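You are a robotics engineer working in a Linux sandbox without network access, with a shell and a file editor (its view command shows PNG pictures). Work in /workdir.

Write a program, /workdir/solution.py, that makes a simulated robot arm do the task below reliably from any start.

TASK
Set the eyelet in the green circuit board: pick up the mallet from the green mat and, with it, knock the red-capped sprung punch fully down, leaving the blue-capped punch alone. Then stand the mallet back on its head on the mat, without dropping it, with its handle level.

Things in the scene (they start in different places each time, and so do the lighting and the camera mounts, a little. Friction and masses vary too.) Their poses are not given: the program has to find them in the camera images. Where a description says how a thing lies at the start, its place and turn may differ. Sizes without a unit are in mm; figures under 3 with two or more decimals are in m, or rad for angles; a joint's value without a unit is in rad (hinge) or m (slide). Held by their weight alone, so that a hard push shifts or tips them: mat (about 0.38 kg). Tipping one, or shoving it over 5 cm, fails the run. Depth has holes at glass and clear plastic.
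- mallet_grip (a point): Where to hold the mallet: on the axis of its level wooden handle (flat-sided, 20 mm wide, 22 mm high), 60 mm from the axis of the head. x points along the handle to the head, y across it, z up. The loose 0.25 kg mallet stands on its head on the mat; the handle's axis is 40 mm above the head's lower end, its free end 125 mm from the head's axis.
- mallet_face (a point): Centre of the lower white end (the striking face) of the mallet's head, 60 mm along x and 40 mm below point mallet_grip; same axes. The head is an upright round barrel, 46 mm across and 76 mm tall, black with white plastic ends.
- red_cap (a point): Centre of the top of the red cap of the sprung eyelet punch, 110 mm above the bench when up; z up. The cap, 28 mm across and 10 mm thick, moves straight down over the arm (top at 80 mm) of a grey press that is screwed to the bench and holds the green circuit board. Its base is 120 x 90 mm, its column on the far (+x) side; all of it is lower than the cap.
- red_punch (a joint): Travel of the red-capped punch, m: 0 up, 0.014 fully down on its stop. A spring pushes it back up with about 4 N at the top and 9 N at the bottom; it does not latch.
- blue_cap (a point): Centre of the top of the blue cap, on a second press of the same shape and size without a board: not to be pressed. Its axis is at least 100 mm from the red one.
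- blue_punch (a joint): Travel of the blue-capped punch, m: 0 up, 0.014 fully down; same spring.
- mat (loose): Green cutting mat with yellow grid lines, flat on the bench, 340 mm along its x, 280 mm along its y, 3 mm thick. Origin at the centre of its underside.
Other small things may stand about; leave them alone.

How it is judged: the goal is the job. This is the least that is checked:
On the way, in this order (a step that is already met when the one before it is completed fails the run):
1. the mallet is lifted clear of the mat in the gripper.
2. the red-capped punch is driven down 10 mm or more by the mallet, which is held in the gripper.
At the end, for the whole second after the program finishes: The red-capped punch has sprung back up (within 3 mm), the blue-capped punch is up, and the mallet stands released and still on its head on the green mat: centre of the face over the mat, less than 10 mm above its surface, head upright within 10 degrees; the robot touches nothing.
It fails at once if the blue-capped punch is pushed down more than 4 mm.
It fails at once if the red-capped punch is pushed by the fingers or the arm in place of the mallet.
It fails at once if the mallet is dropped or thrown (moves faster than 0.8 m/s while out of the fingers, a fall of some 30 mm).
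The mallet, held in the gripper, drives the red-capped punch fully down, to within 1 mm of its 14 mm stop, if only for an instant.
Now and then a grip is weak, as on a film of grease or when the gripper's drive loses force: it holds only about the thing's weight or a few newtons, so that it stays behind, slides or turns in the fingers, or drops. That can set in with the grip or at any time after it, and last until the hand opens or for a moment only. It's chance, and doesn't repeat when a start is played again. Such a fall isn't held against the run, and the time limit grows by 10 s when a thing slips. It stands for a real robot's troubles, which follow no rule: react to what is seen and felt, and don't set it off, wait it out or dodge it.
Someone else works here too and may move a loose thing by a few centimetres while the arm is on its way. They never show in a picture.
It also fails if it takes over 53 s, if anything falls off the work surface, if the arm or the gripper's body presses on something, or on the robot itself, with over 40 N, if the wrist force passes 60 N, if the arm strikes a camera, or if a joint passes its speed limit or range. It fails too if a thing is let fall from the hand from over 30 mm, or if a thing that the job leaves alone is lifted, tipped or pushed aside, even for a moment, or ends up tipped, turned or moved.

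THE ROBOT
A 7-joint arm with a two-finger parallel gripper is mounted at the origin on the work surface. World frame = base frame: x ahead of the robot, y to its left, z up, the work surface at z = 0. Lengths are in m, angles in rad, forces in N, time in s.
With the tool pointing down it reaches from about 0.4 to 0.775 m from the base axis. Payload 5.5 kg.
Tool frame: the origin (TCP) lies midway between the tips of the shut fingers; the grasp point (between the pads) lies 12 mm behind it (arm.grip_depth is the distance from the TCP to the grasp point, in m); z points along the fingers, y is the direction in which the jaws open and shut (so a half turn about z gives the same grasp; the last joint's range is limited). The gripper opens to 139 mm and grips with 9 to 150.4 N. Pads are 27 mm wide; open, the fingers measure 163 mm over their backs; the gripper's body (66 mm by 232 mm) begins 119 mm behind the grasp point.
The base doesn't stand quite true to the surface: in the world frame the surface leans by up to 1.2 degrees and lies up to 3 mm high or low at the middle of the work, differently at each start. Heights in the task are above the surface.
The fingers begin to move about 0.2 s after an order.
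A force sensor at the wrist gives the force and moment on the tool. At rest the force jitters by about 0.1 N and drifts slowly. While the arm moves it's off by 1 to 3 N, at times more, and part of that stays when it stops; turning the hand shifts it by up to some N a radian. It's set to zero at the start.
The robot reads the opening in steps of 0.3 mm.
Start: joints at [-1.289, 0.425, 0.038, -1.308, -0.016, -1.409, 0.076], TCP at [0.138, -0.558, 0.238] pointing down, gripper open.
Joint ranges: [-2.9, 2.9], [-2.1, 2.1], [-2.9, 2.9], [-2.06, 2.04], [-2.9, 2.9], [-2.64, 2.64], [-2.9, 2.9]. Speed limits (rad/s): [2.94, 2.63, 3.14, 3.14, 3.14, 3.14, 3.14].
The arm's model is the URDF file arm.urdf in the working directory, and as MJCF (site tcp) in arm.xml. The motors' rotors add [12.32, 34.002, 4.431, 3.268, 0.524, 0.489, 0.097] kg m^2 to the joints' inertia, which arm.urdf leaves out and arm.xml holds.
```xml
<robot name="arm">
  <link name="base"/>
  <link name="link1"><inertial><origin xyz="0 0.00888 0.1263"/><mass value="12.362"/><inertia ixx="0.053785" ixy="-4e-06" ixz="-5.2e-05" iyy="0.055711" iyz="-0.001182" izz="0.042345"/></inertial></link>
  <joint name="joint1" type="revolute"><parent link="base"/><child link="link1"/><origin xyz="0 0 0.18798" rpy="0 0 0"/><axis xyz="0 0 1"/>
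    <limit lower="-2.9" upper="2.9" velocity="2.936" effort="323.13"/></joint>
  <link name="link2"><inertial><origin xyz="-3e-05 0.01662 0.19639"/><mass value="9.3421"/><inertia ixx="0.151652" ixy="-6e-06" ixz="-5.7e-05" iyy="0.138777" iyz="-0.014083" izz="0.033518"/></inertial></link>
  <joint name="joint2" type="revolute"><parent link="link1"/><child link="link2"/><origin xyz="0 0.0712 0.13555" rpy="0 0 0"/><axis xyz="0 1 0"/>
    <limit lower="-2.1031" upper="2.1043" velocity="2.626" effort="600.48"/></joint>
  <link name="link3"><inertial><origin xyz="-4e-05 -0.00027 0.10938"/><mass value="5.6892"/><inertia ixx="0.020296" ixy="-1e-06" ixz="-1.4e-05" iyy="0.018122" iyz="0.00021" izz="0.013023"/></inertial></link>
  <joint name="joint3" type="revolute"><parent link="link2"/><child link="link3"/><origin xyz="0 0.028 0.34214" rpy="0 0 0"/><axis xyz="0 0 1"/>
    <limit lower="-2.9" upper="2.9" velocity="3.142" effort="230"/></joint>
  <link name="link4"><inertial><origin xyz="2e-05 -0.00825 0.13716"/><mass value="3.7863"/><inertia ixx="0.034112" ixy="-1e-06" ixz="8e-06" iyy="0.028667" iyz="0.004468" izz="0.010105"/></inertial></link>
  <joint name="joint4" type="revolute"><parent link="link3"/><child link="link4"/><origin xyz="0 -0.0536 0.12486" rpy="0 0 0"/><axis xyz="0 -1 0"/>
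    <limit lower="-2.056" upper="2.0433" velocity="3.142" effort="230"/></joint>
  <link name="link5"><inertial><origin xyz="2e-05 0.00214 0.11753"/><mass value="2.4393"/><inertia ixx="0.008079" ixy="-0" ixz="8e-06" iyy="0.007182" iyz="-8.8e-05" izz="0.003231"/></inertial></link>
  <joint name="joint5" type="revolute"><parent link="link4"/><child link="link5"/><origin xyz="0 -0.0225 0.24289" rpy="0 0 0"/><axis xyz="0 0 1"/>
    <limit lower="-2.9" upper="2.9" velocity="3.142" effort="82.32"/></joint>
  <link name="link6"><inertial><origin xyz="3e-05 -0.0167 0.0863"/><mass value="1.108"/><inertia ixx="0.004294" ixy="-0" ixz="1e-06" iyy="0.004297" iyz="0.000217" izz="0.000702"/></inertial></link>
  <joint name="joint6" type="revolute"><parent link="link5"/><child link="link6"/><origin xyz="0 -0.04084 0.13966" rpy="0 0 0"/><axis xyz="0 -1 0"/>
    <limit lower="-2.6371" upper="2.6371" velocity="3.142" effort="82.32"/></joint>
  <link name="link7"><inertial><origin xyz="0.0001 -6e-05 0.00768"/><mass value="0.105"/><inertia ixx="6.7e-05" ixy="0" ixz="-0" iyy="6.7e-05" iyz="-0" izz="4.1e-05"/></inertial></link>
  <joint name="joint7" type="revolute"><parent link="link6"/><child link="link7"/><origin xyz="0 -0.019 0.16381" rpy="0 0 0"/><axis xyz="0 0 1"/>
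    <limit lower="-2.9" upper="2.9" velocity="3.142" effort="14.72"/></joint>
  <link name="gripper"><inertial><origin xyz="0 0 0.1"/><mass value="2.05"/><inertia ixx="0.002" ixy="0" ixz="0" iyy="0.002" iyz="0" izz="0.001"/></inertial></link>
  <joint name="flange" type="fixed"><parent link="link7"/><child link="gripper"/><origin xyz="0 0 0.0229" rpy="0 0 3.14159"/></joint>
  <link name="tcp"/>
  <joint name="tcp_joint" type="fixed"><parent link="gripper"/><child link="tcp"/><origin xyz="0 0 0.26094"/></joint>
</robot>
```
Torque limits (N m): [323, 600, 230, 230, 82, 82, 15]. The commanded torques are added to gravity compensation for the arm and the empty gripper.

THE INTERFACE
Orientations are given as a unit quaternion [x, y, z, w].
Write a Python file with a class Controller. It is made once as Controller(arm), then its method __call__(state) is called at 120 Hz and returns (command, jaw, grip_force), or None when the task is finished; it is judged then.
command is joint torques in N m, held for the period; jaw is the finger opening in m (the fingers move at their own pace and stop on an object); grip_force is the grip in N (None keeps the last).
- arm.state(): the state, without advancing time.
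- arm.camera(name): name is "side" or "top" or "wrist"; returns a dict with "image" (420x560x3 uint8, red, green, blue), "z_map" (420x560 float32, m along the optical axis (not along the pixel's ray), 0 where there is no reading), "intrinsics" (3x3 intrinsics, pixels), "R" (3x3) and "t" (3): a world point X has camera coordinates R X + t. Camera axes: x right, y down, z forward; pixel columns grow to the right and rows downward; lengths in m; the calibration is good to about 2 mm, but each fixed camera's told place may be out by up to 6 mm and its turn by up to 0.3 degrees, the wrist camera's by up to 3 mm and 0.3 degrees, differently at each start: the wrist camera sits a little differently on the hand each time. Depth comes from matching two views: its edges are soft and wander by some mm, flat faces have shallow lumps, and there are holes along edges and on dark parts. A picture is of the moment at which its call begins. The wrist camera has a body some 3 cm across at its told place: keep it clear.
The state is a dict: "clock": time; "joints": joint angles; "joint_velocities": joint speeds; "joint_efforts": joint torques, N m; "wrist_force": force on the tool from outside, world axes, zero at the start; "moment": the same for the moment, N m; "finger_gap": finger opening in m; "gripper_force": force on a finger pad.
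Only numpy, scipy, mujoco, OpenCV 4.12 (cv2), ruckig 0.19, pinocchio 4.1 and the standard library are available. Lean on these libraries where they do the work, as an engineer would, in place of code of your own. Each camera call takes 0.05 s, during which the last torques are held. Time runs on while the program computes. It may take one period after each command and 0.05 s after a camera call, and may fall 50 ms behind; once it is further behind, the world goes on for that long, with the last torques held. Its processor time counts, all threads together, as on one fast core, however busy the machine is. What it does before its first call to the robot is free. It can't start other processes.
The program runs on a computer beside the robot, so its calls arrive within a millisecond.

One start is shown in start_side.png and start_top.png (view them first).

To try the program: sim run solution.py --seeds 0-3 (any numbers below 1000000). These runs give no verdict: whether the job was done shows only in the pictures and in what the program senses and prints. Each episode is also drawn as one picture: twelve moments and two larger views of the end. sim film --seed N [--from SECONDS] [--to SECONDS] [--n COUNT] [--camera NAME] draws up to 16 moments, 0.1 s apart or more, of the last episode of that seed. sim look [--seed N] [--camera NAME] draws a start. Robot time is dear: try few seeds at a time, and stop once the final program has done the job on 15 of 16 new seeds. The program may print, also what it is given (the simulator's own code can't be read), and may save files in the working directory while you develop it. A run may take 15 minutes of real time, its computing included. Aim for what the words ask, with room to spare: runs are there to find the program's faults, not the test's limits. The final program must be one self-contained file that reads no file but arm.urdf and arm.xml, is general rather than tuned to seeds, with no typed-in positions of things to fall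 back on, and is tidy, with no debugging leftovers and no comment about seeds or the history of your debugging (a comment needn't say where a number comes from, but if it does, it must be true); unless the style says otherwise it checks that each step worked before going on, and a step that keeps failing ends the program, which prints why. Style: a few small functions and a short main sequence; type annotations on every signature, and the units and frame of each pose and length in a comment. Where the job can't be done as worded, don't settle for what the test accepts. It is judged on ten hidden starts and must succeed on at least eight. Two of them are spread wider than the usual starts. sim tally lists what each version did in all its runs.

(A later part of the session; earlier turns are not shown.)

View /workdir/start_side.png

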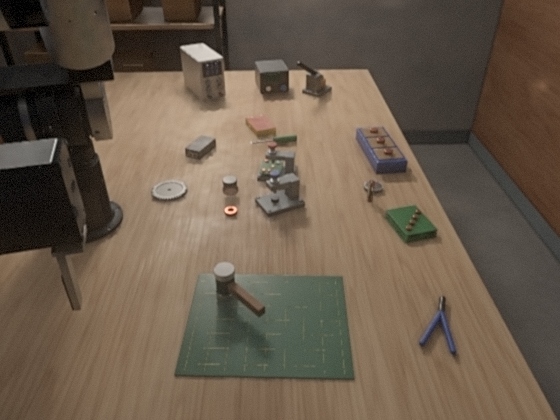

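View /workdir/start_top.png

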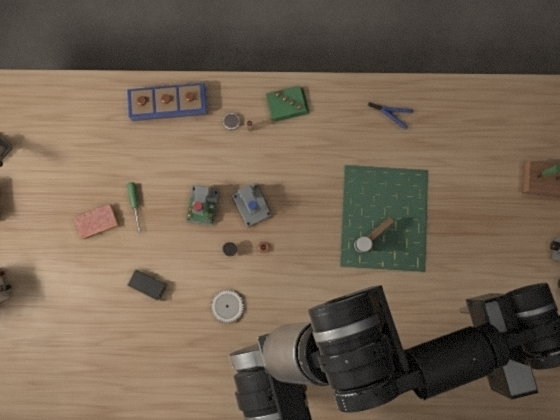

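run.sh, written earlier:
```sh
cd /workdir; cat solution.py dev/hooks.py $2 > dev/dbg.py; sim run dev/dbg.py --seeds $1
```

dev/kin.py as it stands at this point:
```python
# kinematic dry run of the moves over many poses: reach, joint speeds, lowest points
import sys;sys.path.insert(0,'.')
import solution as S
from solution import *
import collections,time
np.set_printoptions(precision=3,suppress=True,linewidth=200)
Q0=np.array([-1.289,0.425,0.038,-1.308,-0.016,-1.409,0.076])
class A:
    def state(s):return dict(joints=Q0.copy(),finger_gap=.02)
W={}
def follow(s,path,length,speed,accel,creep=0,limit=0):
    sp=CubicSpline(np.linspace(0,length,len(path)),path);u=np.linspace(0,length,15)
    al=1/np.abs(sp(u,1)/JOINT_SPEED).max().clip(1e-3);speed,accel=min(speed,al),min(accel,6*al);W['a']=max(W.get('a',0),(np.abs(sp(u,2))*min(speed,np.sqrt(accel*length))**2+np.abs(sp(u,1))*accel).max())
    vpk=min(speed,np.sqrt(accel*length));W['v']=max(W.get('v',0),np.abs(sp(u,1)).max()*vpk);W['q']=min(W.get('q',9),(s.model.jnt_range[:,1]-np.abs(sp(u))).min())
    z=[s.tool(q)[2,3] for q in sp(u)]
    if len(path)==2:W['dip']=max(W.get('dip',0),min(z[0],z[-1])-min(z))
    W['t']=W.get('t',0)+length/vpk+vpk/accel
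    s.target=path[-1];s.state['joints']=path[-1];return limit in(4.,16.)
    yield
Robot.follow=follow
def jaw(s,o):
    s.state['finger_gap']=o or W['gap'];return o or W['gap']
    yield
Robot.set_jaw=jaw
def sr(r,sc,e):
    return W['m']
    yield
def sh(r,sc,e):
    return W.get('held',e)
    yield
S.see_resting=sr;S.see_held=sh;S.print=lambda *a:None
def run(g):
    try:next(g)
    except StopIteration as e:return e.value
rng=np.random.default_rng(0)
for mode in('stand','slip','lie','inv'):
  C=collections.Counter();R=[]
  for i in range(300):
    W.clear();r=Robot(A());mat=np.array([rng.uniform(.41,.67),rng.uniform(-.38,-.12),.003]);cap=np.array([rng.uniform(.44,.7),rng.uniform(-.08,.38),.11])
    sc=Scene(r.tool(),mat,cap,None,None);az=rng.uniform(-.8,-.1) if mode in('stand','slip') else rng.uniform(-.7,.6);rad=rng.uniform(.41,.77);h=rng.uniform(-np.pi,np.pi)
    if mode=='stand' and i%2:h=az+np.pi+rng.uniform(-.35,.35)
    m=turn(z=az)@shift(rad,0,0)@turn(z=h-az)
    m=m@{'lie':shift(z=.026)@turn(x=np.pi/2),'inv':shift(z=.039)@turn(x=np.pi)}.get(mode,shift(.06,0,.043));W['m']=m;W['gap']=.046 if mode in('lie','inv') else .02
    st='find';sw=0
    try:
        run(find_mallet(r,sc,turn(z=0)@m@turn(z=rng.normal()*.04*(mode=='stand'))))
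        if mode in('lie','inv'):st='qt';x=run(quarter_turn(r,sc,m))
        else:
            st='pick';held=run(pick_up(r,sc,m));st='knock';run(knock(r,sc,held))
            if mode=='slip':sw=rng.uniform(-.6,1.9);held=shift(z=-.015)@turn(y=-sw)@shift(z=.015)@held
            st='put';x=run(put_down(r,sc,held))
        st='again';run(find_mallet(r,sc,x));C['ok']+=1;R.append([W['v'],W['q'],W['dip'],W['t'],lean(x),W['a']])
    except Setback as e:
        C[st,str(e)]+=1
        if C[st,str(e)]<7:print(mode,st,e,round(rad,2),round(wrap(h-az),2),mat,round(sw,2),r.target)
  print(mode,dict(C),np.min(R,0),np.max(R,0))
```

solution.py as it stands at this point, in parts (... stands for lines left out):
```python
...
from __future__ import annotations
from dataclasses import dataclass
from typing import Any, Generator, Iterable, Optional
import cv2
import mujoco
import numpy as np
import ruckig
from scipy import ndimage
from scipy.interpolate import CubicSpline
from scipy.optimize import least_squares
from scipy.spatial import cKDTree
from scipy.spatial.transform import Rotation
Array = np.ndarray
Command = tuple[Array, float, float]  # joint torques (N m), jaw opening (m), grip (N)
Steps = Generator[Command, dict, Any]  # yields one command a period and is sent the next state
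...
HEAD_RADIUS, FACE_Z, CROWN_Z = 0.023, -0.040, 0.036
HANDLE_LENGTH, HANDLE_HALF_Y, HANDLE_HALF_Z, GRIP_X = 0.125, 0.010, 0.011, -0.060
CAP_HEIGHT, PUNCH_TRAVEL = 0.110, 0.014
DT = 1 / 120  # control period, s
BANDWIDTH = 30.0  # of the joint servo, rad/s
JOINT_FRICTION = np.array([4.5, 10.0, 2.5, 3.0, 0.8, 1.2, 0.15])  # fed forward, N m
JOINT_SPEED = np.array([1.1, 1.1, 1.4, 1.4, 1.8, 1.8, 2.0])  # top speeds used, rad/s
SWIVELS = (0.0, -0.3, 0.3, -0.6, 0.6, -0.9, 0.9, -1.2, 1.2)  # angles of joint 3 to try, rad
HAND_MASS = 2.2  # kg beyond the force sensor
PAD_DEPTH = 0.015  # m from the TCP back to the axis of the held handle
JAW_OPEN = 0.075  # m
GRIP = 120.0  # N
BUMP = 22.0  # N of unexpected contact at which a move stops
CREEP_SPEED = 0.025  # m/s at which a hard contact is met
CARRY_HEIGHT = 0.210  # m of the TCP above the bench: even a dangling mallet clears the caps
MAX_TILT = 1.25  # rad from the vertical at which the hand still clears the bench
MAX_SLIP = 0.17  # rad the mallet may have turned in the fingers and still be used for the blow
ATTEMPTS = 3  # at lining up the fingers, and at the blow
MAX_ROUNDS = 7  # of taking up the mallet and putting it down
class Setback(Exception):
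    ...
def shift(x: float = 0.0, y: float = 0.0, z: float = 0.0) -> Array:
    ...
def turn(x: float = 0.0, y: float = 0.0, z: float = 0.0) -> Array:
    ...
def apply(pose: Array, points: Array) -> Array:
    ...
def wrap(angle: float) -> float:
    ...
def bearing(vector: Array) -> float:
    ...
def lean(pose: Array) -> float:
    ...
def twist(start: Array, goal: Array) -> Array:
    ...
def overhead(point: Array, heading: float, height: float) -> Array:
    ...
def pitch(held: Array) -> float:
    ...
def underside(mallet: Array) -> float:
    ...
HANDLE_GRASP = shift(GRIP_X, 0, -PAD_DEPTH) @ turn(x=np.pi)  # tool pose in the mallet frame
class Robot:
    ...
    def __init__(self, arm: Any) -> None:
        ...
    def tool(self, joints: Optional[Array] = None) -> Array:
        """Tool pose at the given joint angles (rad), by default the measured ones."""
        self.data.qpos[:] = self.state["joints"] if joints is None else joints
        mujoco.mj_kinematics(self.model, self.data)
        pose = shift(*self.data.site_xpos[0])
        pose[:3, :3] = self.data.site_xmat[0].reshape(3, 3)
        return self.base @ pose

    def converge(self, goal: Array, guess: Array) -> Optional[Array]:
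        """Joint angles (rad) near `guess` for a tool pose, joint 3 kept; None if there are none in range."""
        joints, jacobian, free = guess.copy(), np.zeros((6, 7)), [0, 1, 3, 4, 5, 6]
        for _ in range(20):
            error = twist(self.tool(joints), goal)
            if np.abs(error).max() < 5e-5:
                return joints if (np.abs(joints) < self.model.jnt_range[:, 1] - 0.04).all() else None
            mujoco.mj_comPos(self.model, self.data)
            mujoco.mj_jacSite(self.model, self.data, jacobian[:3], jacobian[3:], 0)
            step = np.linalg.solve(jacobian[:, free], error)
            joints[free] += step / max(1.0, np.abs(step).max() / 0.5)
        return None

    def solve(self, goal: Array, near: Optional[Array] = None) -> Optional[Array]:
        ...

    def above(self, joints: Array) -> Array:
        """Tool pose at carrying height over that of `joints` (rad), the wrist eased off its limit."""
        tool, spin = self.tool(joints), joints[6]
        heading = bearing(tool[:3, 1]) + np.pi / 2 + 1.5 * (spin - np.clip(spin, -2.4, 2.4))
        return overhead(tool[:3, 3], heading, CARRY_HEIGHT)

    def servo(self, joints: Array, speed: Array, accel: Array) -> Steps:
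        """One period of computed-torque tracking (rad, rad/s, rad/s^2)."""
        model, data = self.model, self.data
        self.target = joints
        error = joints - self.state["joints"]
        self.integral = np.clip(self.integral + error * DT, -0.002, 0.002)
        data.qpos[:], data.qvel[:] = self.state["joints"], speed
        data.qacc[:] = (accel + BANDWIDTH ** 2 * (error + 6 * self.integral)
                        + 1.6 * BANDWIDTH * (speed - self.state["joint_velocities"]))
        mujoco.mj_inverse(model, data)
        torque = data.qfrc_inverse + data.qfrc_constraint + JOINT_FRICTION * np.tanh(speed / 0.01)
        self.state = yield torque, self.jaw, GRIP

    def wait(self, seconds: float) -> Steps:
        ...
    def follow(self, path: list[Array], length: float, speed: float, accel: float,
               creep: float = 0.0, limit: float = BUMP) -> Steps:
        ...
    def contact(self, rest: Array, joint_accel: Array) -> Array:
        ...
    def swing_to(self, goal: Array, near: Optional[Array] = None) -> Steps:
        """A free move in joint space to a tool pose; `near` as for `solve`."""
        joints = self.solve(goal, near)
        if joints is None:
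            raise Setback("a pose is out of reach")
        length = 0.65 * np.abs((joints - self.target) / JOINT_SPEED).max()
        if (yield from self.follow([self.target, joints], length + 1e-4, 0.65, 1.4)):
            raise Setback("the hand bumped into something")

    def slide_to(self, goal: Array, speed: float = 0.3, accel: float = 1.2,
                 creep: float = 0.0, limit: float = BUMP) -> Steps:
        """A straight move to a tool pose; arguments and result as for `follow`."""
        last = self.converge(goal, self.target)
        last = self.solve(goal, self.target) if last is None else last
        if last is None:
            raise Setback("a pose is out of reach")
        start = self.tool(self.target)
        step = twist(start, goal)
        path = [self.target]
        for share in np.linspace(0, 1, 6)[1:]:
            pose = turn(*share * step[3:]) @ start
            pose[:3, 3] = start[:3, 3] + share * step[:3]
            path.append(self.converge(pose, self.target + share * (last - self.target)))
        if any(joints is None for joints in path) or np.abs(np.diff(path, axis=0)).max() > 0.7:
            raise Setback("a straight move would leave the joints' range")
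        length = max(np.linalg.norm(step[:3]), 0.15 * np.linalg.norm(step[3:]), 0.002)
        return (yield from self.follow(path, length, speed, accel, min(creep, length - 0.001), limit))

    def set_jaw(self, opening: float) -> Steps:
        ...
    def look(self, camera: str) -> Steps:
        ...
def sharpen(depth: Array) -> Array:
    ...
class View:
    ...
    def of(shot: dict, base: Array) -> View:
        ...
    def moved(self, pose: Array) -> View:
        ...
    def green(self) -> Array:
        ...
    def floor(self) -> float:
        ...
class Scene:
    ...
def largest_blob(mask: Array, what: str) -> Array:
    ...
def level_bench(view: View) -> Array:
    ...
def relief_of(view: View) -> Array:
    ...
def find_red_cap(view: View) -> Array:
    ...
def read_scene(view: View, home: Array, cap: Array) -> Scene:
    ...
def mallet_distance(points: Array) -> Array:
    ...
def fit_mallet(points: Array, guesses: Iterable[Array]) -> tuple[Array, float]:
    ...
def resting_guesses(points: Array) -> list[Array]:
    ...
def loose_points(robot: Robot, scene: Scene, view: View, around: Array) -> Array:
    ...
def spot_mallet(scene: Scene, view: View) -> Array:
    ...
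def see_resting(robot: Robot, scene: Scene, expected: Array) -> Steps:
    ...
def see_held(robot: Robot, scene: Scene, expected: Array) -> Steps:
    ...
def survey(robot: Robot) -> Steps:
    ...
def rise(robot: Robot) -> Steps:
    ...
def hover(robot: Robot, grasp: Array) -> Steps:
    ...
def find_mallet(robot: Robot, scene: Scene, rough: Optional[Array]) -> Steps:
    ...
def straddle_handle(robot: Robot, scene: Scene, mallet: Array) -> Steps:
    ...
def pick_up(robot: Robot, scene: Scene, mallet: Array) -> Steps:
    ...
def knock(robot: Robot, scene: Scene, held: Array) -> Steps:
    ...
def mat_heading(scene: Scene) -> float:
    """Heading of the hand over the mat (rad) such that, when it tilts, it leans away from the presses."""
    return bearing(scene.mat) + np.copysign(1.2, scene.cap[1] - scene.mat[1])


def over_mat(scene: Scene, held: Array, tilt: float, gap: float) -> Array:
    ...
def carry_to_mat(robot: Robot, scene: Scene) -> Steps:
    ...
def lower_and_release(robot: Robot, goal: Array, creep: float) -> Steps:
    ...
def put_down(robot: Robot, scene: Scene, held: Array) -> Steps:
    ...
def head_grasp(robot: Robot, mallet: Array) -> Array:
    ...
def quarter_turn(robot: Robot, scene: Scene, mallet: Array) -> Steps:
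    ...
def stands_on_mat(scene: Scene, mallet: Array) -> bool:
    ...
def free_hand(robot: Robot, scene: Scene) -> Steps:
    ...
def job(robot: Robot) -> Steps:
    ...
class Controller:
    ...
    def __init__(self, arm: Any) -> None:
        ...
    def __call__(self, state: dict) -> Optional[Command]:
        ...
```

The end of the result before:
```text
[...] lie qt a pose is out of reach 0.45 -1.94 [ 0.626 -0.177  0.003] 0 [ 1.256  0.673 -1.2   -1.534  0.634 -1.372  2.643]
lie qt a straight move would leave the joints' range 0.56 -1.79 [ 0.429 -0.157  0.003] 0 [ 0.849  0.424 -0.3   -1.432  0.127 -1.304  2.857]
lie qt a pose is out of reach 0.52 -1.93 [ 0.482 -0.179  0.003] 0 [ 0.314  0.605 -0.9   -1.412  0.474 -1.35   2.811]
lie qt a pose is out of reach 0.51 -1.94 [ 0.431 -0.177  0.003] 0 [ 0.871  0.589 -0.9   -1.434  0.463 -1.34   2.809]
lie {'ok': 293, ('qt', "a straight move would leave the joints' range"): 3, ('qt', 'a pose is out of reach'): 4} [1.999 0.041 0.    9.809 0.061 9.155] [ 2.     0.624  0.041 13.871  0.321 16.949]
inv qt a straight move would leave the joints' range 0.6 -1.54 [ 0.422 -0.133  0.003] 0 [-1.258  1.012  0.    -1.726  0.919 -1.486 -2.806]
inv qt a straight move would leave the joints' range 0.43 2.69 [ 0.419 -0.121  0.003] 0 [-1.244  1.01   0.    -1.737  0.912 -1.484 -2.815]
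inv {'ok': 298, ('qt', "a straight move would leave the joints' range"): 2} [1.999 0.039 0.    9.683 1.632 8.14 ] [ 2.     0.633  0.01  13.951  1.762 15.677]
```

```bash
cd /workdir; python - <<'E'
exec(open('dev/ed.py').read())
between("        tool, spin = self.tool(joints), joints[6]","    def servo(",'''        tool = self.tool(joints)
        azimuth = bearing(tool[:3, 3])
        spin = joints[6] + wrap(azimuth - bearing(tool[:3, 1]) - np.pi / 2 - joints[6])
        return overhead(tool[:3, 3], azimuth - np.clip(spin, -2.5, 2.5), CARRY_HEIGHT)

''')
rep('''    def converge(self, goal: Array, guess: Array) -> Optional[Array]:
        """Joint angles (rad) near `guess` for a tool pose, joint 3 kept; None if there are none in range."""''','''    def converge(self, goal: Array, guess: Array, margin: float = 0.06) -> Optional[Array]:
        """Joint angles (rad) near `guess` for a tool pose, joint 3 kept; None unless `margin` rad within range."""''')
rep("[:, 1] - 0.04)","[:, 1] - margin)")
rep("self.target + share * (last - self.target)))","self.target + share * (last - self.target), 0.02))")
rep("np.copysign(1.2,","np.copysign(1.4,")
save()
E
python dev/kin.py
```

```text
stand pick a straight move would leave the joints' range 0.41 2.8 [ 0.552 -0.209  0.003] 0 [-0.209  0.125  0.    -1.79   0.    -1.226  2.588]
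stand pick a pose is out of reach 0.77 -3.1 [ 0.456 -0.244  0.003] 0 [-0.535  0.913  0.    -0.53  -0.    -1.698  2.549]
stand pick a pose is out of reach 0.76 3.14 [ 0.516 -0.133  0.003] 0 [-0.544  0.913  0.    -0.53  -0.    -1.698  2.549]
stand {'ok': 297, ('pick', "a straight move would leave the joints' range"): 1, ('pick', 'a pose is out of reach'): 2} [ 1.342  0.042  0.    10.2    0.     7.377] [ 2.     0.735  0.041 13.445  0.    11.218]
slip {'ok': 300} [ 1.296  0.054  0.    10.51   0.     7.377] [ 2.     0.692  0.022 14.093  0.644 10.951]
lie qt a pose is out of reach 0.5 -1.97 [ 0.624 -0.147  0.003] 0 [ 0.162  0.223  0.    -1.67   0.    -1.248  2.579]
lie qt a pose is out of reach 0.65 -1.55 [ 0.456 -0.319  0.003] 0 [ 0.053  0.478  0.3   -1.96  -0.338 -0.483 -2.789]
lie qt a pose is out of reach 0.47 -2.0 [ 0.58  -0.315  0.003] 0 [-0.477  0.169  0.    -1.738  0.    -1.234  2.583]
lie {'ok': 297, ('qt', 'a pose is out of reach'): 3} [1.999 0.05  0.    9.627 0.061 8.166] [ 2.     0.456  0.041 13.71   0.321 16.481]
inv {'ok': 300} [1.999 0.114 0.    9.839 1.632 7.278] [ 2.     0.695  0.01  13.92   1.762 15.677]
```

```bash
cd /workdir; python - <<'E'
exec(open('dev/ed.py').read())
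rep('''        length = 0.65 * np.abs((joints - self.target) / JOINT_SPEED).max()
        if (yield from self.follow([self.target, joints], length''','''        halfway = (self.target + joints) / 2
        level = self.tool(halfway)
        level[2, 3] = (self.tool(self.target)[2, 3] + goal[2, 3]) / 2  # keeps the hand from sagging on the way
        middle = self.converge(level, halfway)
        path = [self.target, halfway if middle is None else middle, joints]
        length = 0.65 * np.abs((joints - self.target) / JOINT_SPEED).max()
        if (yield from self.follow(path, length''')
save()
E
sed -i 's/len(path)==2/len(path)==3/' dev/kin.py; python dev/kin.py | grep "{"
cat > dev/scA.py <<'E'
_pu=pick_up;_n=[0]
def pick_up(robot,scene,mallet):
    _n[0]+=1
    if _n[0]>1: return (yield from _pu(robot,scene,mallet))
    g=mallet@shift(GRIP_X)@turn(y=-1.2)@shift(z=-PAD_DEPTH)@turn(x=np.pi)
    yield from robot.slide_to(shift(z=.08)@g);yield from robot.slide_to(g,speed=.15,limit=10)
    yield from robot.set_jaw(0.);yield from robot.slide_to(shift(z=.06)@g);yield from rise(robot)
    return (yield from see_held(robot,scene,np.linalg.inv(HANDLE_GRASP)))
E
cat > dev/scB.py <<'E'
_pu=pick_up;_n=[0];_t=[1e9];_sv=Robot.servo
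def pick_up(robot,scene,mallet):
    h=yield from _pu(robot,scene,mallet);_n[0]+=1
    if _n[0]==1:_t[0]=robot.state['clock']+.15
    return h
def servo2(s,j,v,a):
    k=s.jaw
    if 0<s.state['clock']-_t[0]<.4:s.jaw=.024
    yield from _sv(s,j,v,a);s.jaw=k
Robot.servo=servo2
E
rm data/run_*; sh dev/run.sh 11 dev/scA.py | cut -c1-170;  sh dev/run.sh 4-5 dev/scB.py | cut -c1-170
```

```text
stand {'ok': 297, ('pick', "a straight move would leave the joints' range"): 1, ('pick', 'a pose is out of reach'): 2} [ 1.342  0.042  0.    10.2    0.     7.377] [ 2.     0.735  0.011 13.445  0.    11.218]
slip {'ok': 300} [ 1.296  0.054  0.    10.51   0.     7.377] [ 2.     0.692  0.002 14.093  0.644 10.951]
lie {'ok': 297, ('qt', 'a pose is out of reach'): 3} [1.999 0.05  0.    9.627 0.061 8.166] [ 2.     0.456  0.004 13.712  0.321 16.481]
inv {'ok': 300} [1.999 0.114 0.    9.839 1.632 7.278] [ 2.     0.695  0.01  13.922  1.762 15.677]
seed 11: ran (21.62 s, 0.12 s of it while the program computed)
  peaks (forces smoothed over 0.04 s; joint_speed as a share of its limit): {'wrist_N': 14.49, 'joint_speed': 0.64}
  printed:
    3.84 #2 fit n=961 share=0.97 48ms at [ 507.911 -324.68    42.805] hd=78 lean=0.2 | tool [ 52.2   4.3 167.2] pitch=-0.2 gap=75.1
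    Setback: a pose is out of reach.
    7.73 #4 fit n=950 share=0.97 56ms at [ 508.773 -324.798   42.736] hd=78 lean=0.2 | tool [ 53.4   7.6 167.3] pitch=-0.1 gap=75.1
    8.79 #5 fit n=1878 share=0.97 44ms at [ 507.512 -323.776   42.81 ] hd=79 lean=0.5 | tool [60.8 -1.3 45. ] pitch=0.0 gap=75.1
    9.53 #6 fit n=2651 share=0.99 64ms at [ 507.54  -324.44    42.956] hd=79 lean=0.5 | tool [ 59.5   0.1 -15.1] pitch=-0.2 gap=75.1
    10.59 #7 fit n=2298 share=0.99 4ms at [ 507.571 -323.625   57.576] hd=80 lean=0.3 | tool [ 60.2  -0.  -14.9] pitch=0.1 gap=19.4
    11.68 #8 fit n=2232 share=0.99 4ms at [ 507.008 -323.755  224.881] hd=80 lean=0.0 | tool [ 59.8  -0.7 -15. ] pitch=0.1 gap=19.4
    13.45 #9 fit n=2246 share=1.00 8ms at [504.955 -47.466 225.021] hd=-5 lean=0.1 | tool [ 59.2  -0.1 -15. ] pitch=0.2 gap=19.4
    14.73 #10 fit n=2218 share=1.00 8ms at [505.989 -47.256 224.827] hd=-5 lean=0.1 | tool [ 60.3  -0.6 -14.9] pitch=0.2 gap=19.4
    The punch met its stop after 14.7 mm.
    16.23 #11 fit n=2208 share=1.00 8ms at [ 607.692 -322.426  225.077] hd=54 lean=0.2 | tool [ 60.3  -0.8 -15. ] pitch=0.1 gap=19.4
    17.08 #12 fit n=2286 share=0.98 8ms at [ 608.469 -324.378  127.392] hd=56 lean=0.2 | tool [ 59.7   0.1 -15. ] pitch=0.1 gap=19.4
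    20.25 #13 fit n=970 share=0.98 48ms at [ 607.882 -323.702   43.029] hd=54 lean=0.3 | tool [ 59.6   0.  167. ] pitch=-0.2 gap=75.1
    Done: the mallet stands on the mat.
    /workdir/data/run_709724172.pkl
seed 11 drawn, picture: /workdir/pics/film_21_11.png
1 run
seed 4: ran (41.13 s, 0.08 s of it while the program computed)
  peaks (forces smoothed over 0.04 s; joint_speed as a share of its limit): {'wrist_N': 14.08, 'joint_speed': 0.64}
  printed:
    3.50 #2 fit n=979 share=0.98 36ms at [ 508.085 -209.113   43.26 ] hd=-10 lean=0.4 | tool [ 60.4   2.8 166.7] pitch=0.1 gap=75.1
    4.55 #3 fit n=1765 share=0.98 52ms at [ 510.284 -208.857   42.62 ] hd=-9 lean=0.1 | tool [62.  -0.9 45.7] pitch=-0.1 gap=75.1
    5.30 #4 fit n=2512 share=0.99 36ms at [ 510.413 -208.85    42.296] hd=-9 lean=0.3 | tool [ 60.1  -0.1 -14.6] pitch=0.1 gap=75.1
    6.36 #5 fit n=2224 share=0.99 8ms at [ 510.937 -208.323   57.034] hd=-8 lean=0.2 | tool [ 60.5  -0.6 -14.5] pitch=0.3 gap=19.4
    7.44 #6 fit n=2156 share=1.00 8ms at [ 509.912 -207.873  224.481] hd=-8 lean=0.2 | tool [ 59.6  -1.  -14.5] pitch=0.2 gap=19.4
    Setback: the mallet slipped out of the fingers.
    13.53 #9 fit n=1348 share=0.92 68ms at [448.729 -68.025  22.299] hd=-50 lean=90.2 | tool [ 54.3  10.7 187.7] pitch=-5.3 gap=75.1
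    27.05 #10 fit n=1055 share=0.98 36ms at [ 563.873 -313.774   43.305] hd=145 lean=1.1 | tool [ 47.8 -36.  166.7] pitch=0.3 gap=75.1
    28.10 #11 fit n=1760 share=0.99 60ms at [ 563.809 -313.395   42.717] hd=145 lean=0.4 | tool [60.6  1.6 45.7] pitch=-0.1 gap=75.1
    28.84 #12 fit n=2546 share=0.99 56ms at [ 562.251 -313.998   42.345] hd=147 lean=0.1 | tool [ 61.   -1.5 -14.5] pitch=-0.1 gap=75.1
    29.90 #13 fit n=2258 share=0.99 12ms at [ 562.805 -313.193   56.931] hd=145 lean=0.4 | tool [ 61.   -0.4 -14.4] pitch=0.3 gap=19.4
    30.98 #14 fit n=2191 share=1.00 8ms at [ 588.223 -292.867  224.425] hd=113 lean=0.3 | tool [ 60.2  -0.7 -14.5] pitch=0.2 gap=19.4
    32.88 #15 fit n=2168 share=1.00 4ms at [549.35   76.126 225.023] hd=7 lean=0.3 | tool [ 60.3  -1.4 -14.5] pitch=0.2 gap=19.4
    34.18 #16 fit n=2192 share=1.00 8ms at [548.775  76.424 224.865] hd=10 lean=0.2 | tool [ 59.9  -1.6 -14.5] pitch=0.2 gap=19.4
    The punch met its stop after 15.3 mm.
    35.67 #17 fit n=2160 share=1.00 8ms at [ 565.56  -307.95   224.571] hd=52 lean=0.3 | tool [ 61.1  -1.5 -14.5] pitch=0.2 gap=19.4
    36.52 #18 fit n=2226 share=0.98 12ms at [ 566.433 -311.399  127.674] hd=52 lean=0.4 | tool [ 60.4  -0.4 -14.5] pitch=0.1 gap=19.4
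    39.75 #19 fit n=985 share=0.97 44ms at [ 565.677 -310.205   43.422] hd=51 lean=0.3 | tool [ 59.7   0.  166.7] pitch=0.0 gap=75.1
    Done: the mallet stands on the mat.
    /workdir/data/run_388867130.pkl
seed 5: ran (42.18 s)
  peaks (forces smoothed over 0.04 s; joint_speed as a share of its limit): {'wrist_N': 13.07, 'joint_speed': 0.64}
  printed:
    4.40 #2 fit n=998 share=0.96 52ms at [ 540.292 -272.815   43.151] hd=49 lean=0.3 | tool [ 50.7   4.1 166.9] pitch=-0.1 gap=75.1
    5.46 #3 fit n=1740 share=0.98 48ms at [ 541.41  -272.141   42.83 ] hd=48 lean=0.1 | tool [61.1  0.1 45.4] pitch=0.1 gap=75.1
    6.20 #4 fit n=2516 share=0.99 32ms at [ 540.899 -272.441   42.762] hd=48 lean=0.2 | tool [ 59.3  -0.3 -14.8] pitch=-0.2 gap=75.1
    7.26 #5 fit n=2219 share=0.99 4ms at [ 540.829 -272.343   57.441] hd=47 lean=0.1 | tool [ 59.4  -0.2 -14.8] pitch=0.0 gap=19.4
    8.34 #6 fit n=2165 share=1.00 12ms at [ 540.843 -272.391  224.686] hd=47 lean=0.2 | tool [ 59.2  -0.2 -14.7] pitch=0.1 gap=19.4
    Setback: the mallet slipped out of the fingers.
    15.13 #9 fit n=1280 share=0.98 48ms at [ 601.467 -106.054   23.872] hd=39 lean=87.1 | tool [ 53.5   2.3 186.2] pitch=-4.5 gap=75.1
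    27.83 #10 fit n=1066 share=0.96 64ms at [ 545.216 -257.576   43.061] hd=151 lean=0.5 | tool [ 49.4 -32.3 167. ] pitch=-0.0 gap=75.1
    28.88 #11 fit n=1749 share=0.98 48ms at [ 544.416 -257.829   42.868] hd=151 lean=0.3 | tool [60.6 -0.  45.2] pitch=-0.2 gap=75.1
    29.62 #12 fit n=2538 share=1.00 36ms at [ 542.741 -257.457   42.775] hd=153 lean=0.2 | tool [ 61.8  -0.5 -14.8] pitch=-0.0 gap=75.1
    30.68 #13 fit n=2247 share=1.00 12ms at [ 543.411 -257.407   57.374] hd=151 lean=0.1 | tool [ 61.1  -0.2 -14.7] pitch=0.2 gap=19.4
    31.77 #14 fit n=2182 share=1.00 8ms at [ 568.007 -233.191  224.611] hd=118 lean=0.4 | tool [ 60.9  -0.8 -14.6] pitch=0.3 gap=19.4
    33.75 #15 fit n=2180 share=1.00 12ms at [490.746 313.987 225.118] hd=32 lean=0.1 | tool [ 60.9  -0.3 -14.7] pitch=0.2 gap=19.4
    35.04 #16 fit n=2179 share=1.00 8ms at [490.178 313.584 224.866] hd=32 lean=0.1 | tool [ 60.3   0.1 -14.7] pitch=0.2 gap=19.4
    The punch met its stop after 14.9 mm.
    36.79 #17 fit n=2211 share=1.00 12ms at [ 544.987 -255.568  224.721] hd=54 lean=0.3 | tool [ 60.6  -0.3 -14.7] pitch=0.2 gap=19.4
    37.64 #18 fit n=2221 share=0.99 8ms at [ 544.359 -256.22   127.385] hd=56 lean=0.1 | tool [ 60.5  -0.8 -14.7] pitch=0.1 gap=19.4
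    40.88 #19 fit n=1015 share=0.97 40ms at [ 545.144 -257.41    43.059] hd=55 lean=0.2 | tool [ 59.4   1.4 167.1] pitch=0.0 gap=75.1
    Done: the mallet stands on the mat.
    /workdir/data/run_782662202.pkl
seed 4 drawn, picture: /workdir/pics/film_23_4.png
seed 5 drawn, picture: /workdir/pics/film_23_5.png
2 run
```

```bash
cd /workdir; sim film --seed 4 --from 12.5 --to 27 --n 16
```

```text
picture: /workdir/pics/part_0_4.png
```

View /workdir/pics/part_0_4.png

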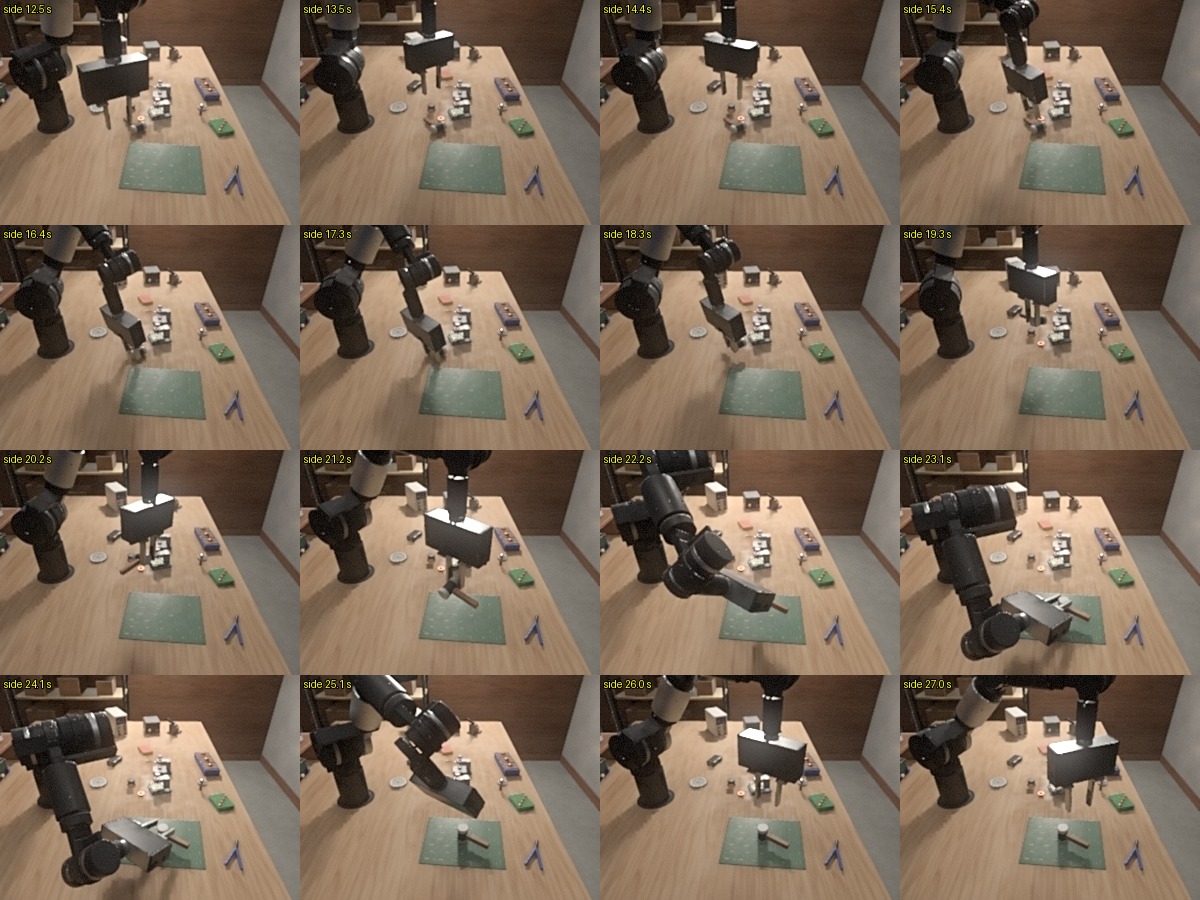

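```bash
cd /workdir; cat > dev/scC.py <<'E'
_pu=pick_up;_n=[0]
def pick_up(robot,scene,mallet):
    _n[0]+=1
    if _n[0]>1: return (yield from _pu(robot,scene,mallet))
    g=mallet@shift(GRIP_X)@turn(y=-1.3)@shift(z=-PAD_DEPTH)@turn(x=np.pi)
    yield from robot.slide_to(shift(z=.06)@g);yield from robot.slide_to(g,speed=.15,limit=10)
    held=np.linalg.inv(g)@mallet
    yield from robot.set_jaw(0.);yield from robot.slide_to(shift(z=.04)@g);yield from rise(robot)
    tool=turn(z=mat_heading(scene)+np.pi)@turn(y=1.3)@turn(x=np.pi);m=tool@held
    G=shift(*scene.mat+[-m[0,3],-m[1,3],-underside(m)])@tool
    yield from robot.swing_to(overhead(scene.mat,mat_heading(scene)+np.pi,.21))
    yield from robot.slide_to(shift(z=.05)@G)
    yield from lower_and_release(robot,shift(z=-.01)@G,.02)
    raise Setback('TEST flipped')
E
sh dev/run.sh 5 dev/scA.py | cut -c1-170;  sh dev/run.sh 5 dev/scC.py | cut -c1-170
```

```text
seed 5: ran (30.8 s, 0.17 s of it while the program computed)
  peaks (forces smoothed over 0.04 s; joint_speed as a share of its limit): {'wrist_N': 12.2, 'joint_speed': 0.47}
  printed:
    4.40 #2 fit n=998 share=0.96 44ms at [ 540.292 -272.815   43.151] hd=49 lean=0.3 | tool [ 50.7   4.1 166.9] pitch=-0.1 gap=75.1
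    9.03 #3 fit n=1387 share=0.35 20ms at [ 555.535 -257.625  212.886] hd=39 lean=26.5 | tool [67.5  1.5 -2.9] pitch=26.8 gap=19.4
    9.03 #3 fit n=1387 share=1.00 228ms at [ 525.563 -289.453  167.143] hd=54 lean=68.5 | tool [23.9 -0.2 42.9] pitch=68.5 gap=19.4
    9.74 #4 fit n=1334 share=0.99 8ms at [ 523.532 -285.847  167.225] hd=55 lean=68.8 | tool [23.6 -0.3 42.9] pitch=68.8 gap=19.4
    11.20 #5 fit n=1313 share=0.99 8ms at [ 544.775 -256.32   105.562] hd=57 lean=0.7 | tool [23.7 -0.3 42.8] pitch=68.6 gap=19.4
    16.64 #6 fit n=1014 share=0.97 80ms at [ 545.541 -257.903   43.121] hd=54 lean=0.5 | tool [ 58.9   2.2 166.8] pitch=-0.0 gap=75.1
    17.74 #7 fit n=1747 share=0.98 48ms at [ 544.626 -257.665   42.836] hd=55 lean=0.3 | tool [59.7 -0.4 45.3] pitch=-0.0 gap=75.1
    18.48 #8 fit n=2529 share=0.99 64ms at [ 544.29  -257.994   42.762] hd=55 lean=0.2 | tool [ 59.6  -0.2 -14.9] pitch=-0.1 gap=75.1
    19.54 #9 fit n=2233 share=0.99 12ms at [ 544.948 -256.779   57.462] hd=56 lean=0.2 | tool [ 60.8  -0.2 -14.8] pitch=-0.0 gap=19.4
    20.62 #10 fit n=2159 share=1.00 8ms at [ 544.115 -257.955  224.742] hd=55 lean=0.1 | tool [ 59.5  -0.1 -14.8] pitch=0.0 gap=19.4
    22.38 #11 fit n=2162 share=1.00 4ms at [490.303 314.208 224.941] hd=33 lean=0.1 | tool [ 59.3  -0.1 -14.8] pitch=0.1 gap=19.4
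    23.68 #12 fit n=2179 share=1.00 8ms at [490.23  314.515 224.693] hd=31 lean=0.0 | tool [ 59.5   0.  -14.8] pitch=-0.0 gap=19.4
    The punch met its stop after 14.9 mm.
    25.43 #13 fit n=2175 share=1.00 4ms at [ 544.555 -256.769  224.812] hd=56 lean=0.2 | tool [ 59.5   0.  -14.8] pitch=0.1 gap=19.4
    26.29 #14 fit n=2221 share=1.00 8ms at [ 544.906 -255.516  126.184] hd=56 lean=0.3 | tool [ 60.2  -0.4 -14.8] pitch=0.1 gap=19.4
    29.50 #15 fit n=1021 share=0.97 56ms at [ 545.184 -257.283   43.173] hd=55 lean=0.0 | tool [ 59.2   1.2 166.9] pitch=-0.0 gap=75.1
    Done: the mallet stands on the mat.
    /workdir/data/run_936195690.pkl
seed 5 drawn, picture: /workdir/pics/film_24_5.png
1 run
seed 5: stopped at 53.00 s: out of time (53.0 s)
  peaks (forces smoothed over 0.04 s; joint_speed as a share of its limit): {'wrist_N': 12.96, 'joint_speed': 0.64}
  printed:
    4.40 #2 fit n=998 share=0.96 48ms at [ 540.292 -272.815   43.151] hd=49 lean=0.3 | tool [ 50.7   4.1 166.9] pitch=-0.1 gap=75.1
    Setback: TEST flipped.
    19.22 #4 fit n=980 share=0.96 56ms at [ 534.667 -271.545   38.909] hd=54 lean=179.9 | tool [ 53.3   6.4 171.1] pitch=0.1 gap=75.1
    31.68 #5 fit n=1313 share=0.97 92ms at [ 547.329 -258.646   25.054] hd=145 lean=89.7 | tool [ 49.8 -26.8 185. ] pitch=-6.1 gap=75.1
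    43.13 #6 fit n=1060 share=0.96 92ms at [ 544.193 -259.27    43.133] hd=151 lean=0.7 | tool [ 48.1 -34.6 166.9] pitch=-0.1 gap=75.1
    44.18 #7 fit n=1753 share=0.98 64ms at [ 542.586 -259.125   42.882] hd=151 lean=0.4 | tool [61.4  0.1 45.3] pitch=-0.1 gap=75.1
    44.92 #8 fit n=2506 share=1.00 71ms at [ 542.7   -258.772   42.753] hd=151 lean=0.2 | tool [ 60.2   0.3 -14.8] pitch=-0.0 gap=75.1
    45.98 #9 fit n=2224 share=0.99 8ms at [ 542.492 -259.342   57.438] hd=151 lean=0.1 | tool [ 60.1  -0.3 -14.7] pitch=0.1 gap=19.4
    47.07 #10 fit n=2160 share=1.00 8ms at [ 567.147 -234.848  224.685] hd=117 lean=0.4 | tool [ 60.2  -0.1 -14.8] pitch=0.3 gap=19.4
    49.06 #11 fit n=2162 share=1.00 12ms at [490.447 314.952 224.965] hd=33 lean=0.1 | tool [ 60.4  -0.7 -14.7] pitch=0.3 gap=19.4
    50.35 #12 fit n=2160 share=1.00 12ms at [489.849 314.569 224.663] hd=34 lean=0.3 | tool [ 59.9  -0.2 -14.6] pitch=0.2 gap=19.4
    The punch met its stop after 14.9 mm.
    52.11 #13 fit n=2180 share=1.00 12ms at [ 544.201 -256.074  224.761] hd=55 lean=0.3 | tool [ 59.7  -0.6 -14.7] pitch=0.3 gap=19.4
    52.96 #14 fit n=2208 share=0.99 8ms at [ 545.546 -257.166  126.641] hd=52 lean=0.2 | tool [ 59.5   0.4 -14.8] pitch=0.1 gap=19.4
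seed 5 drawn, picture: /workdir/pics/film_25_5.png
1 run
```

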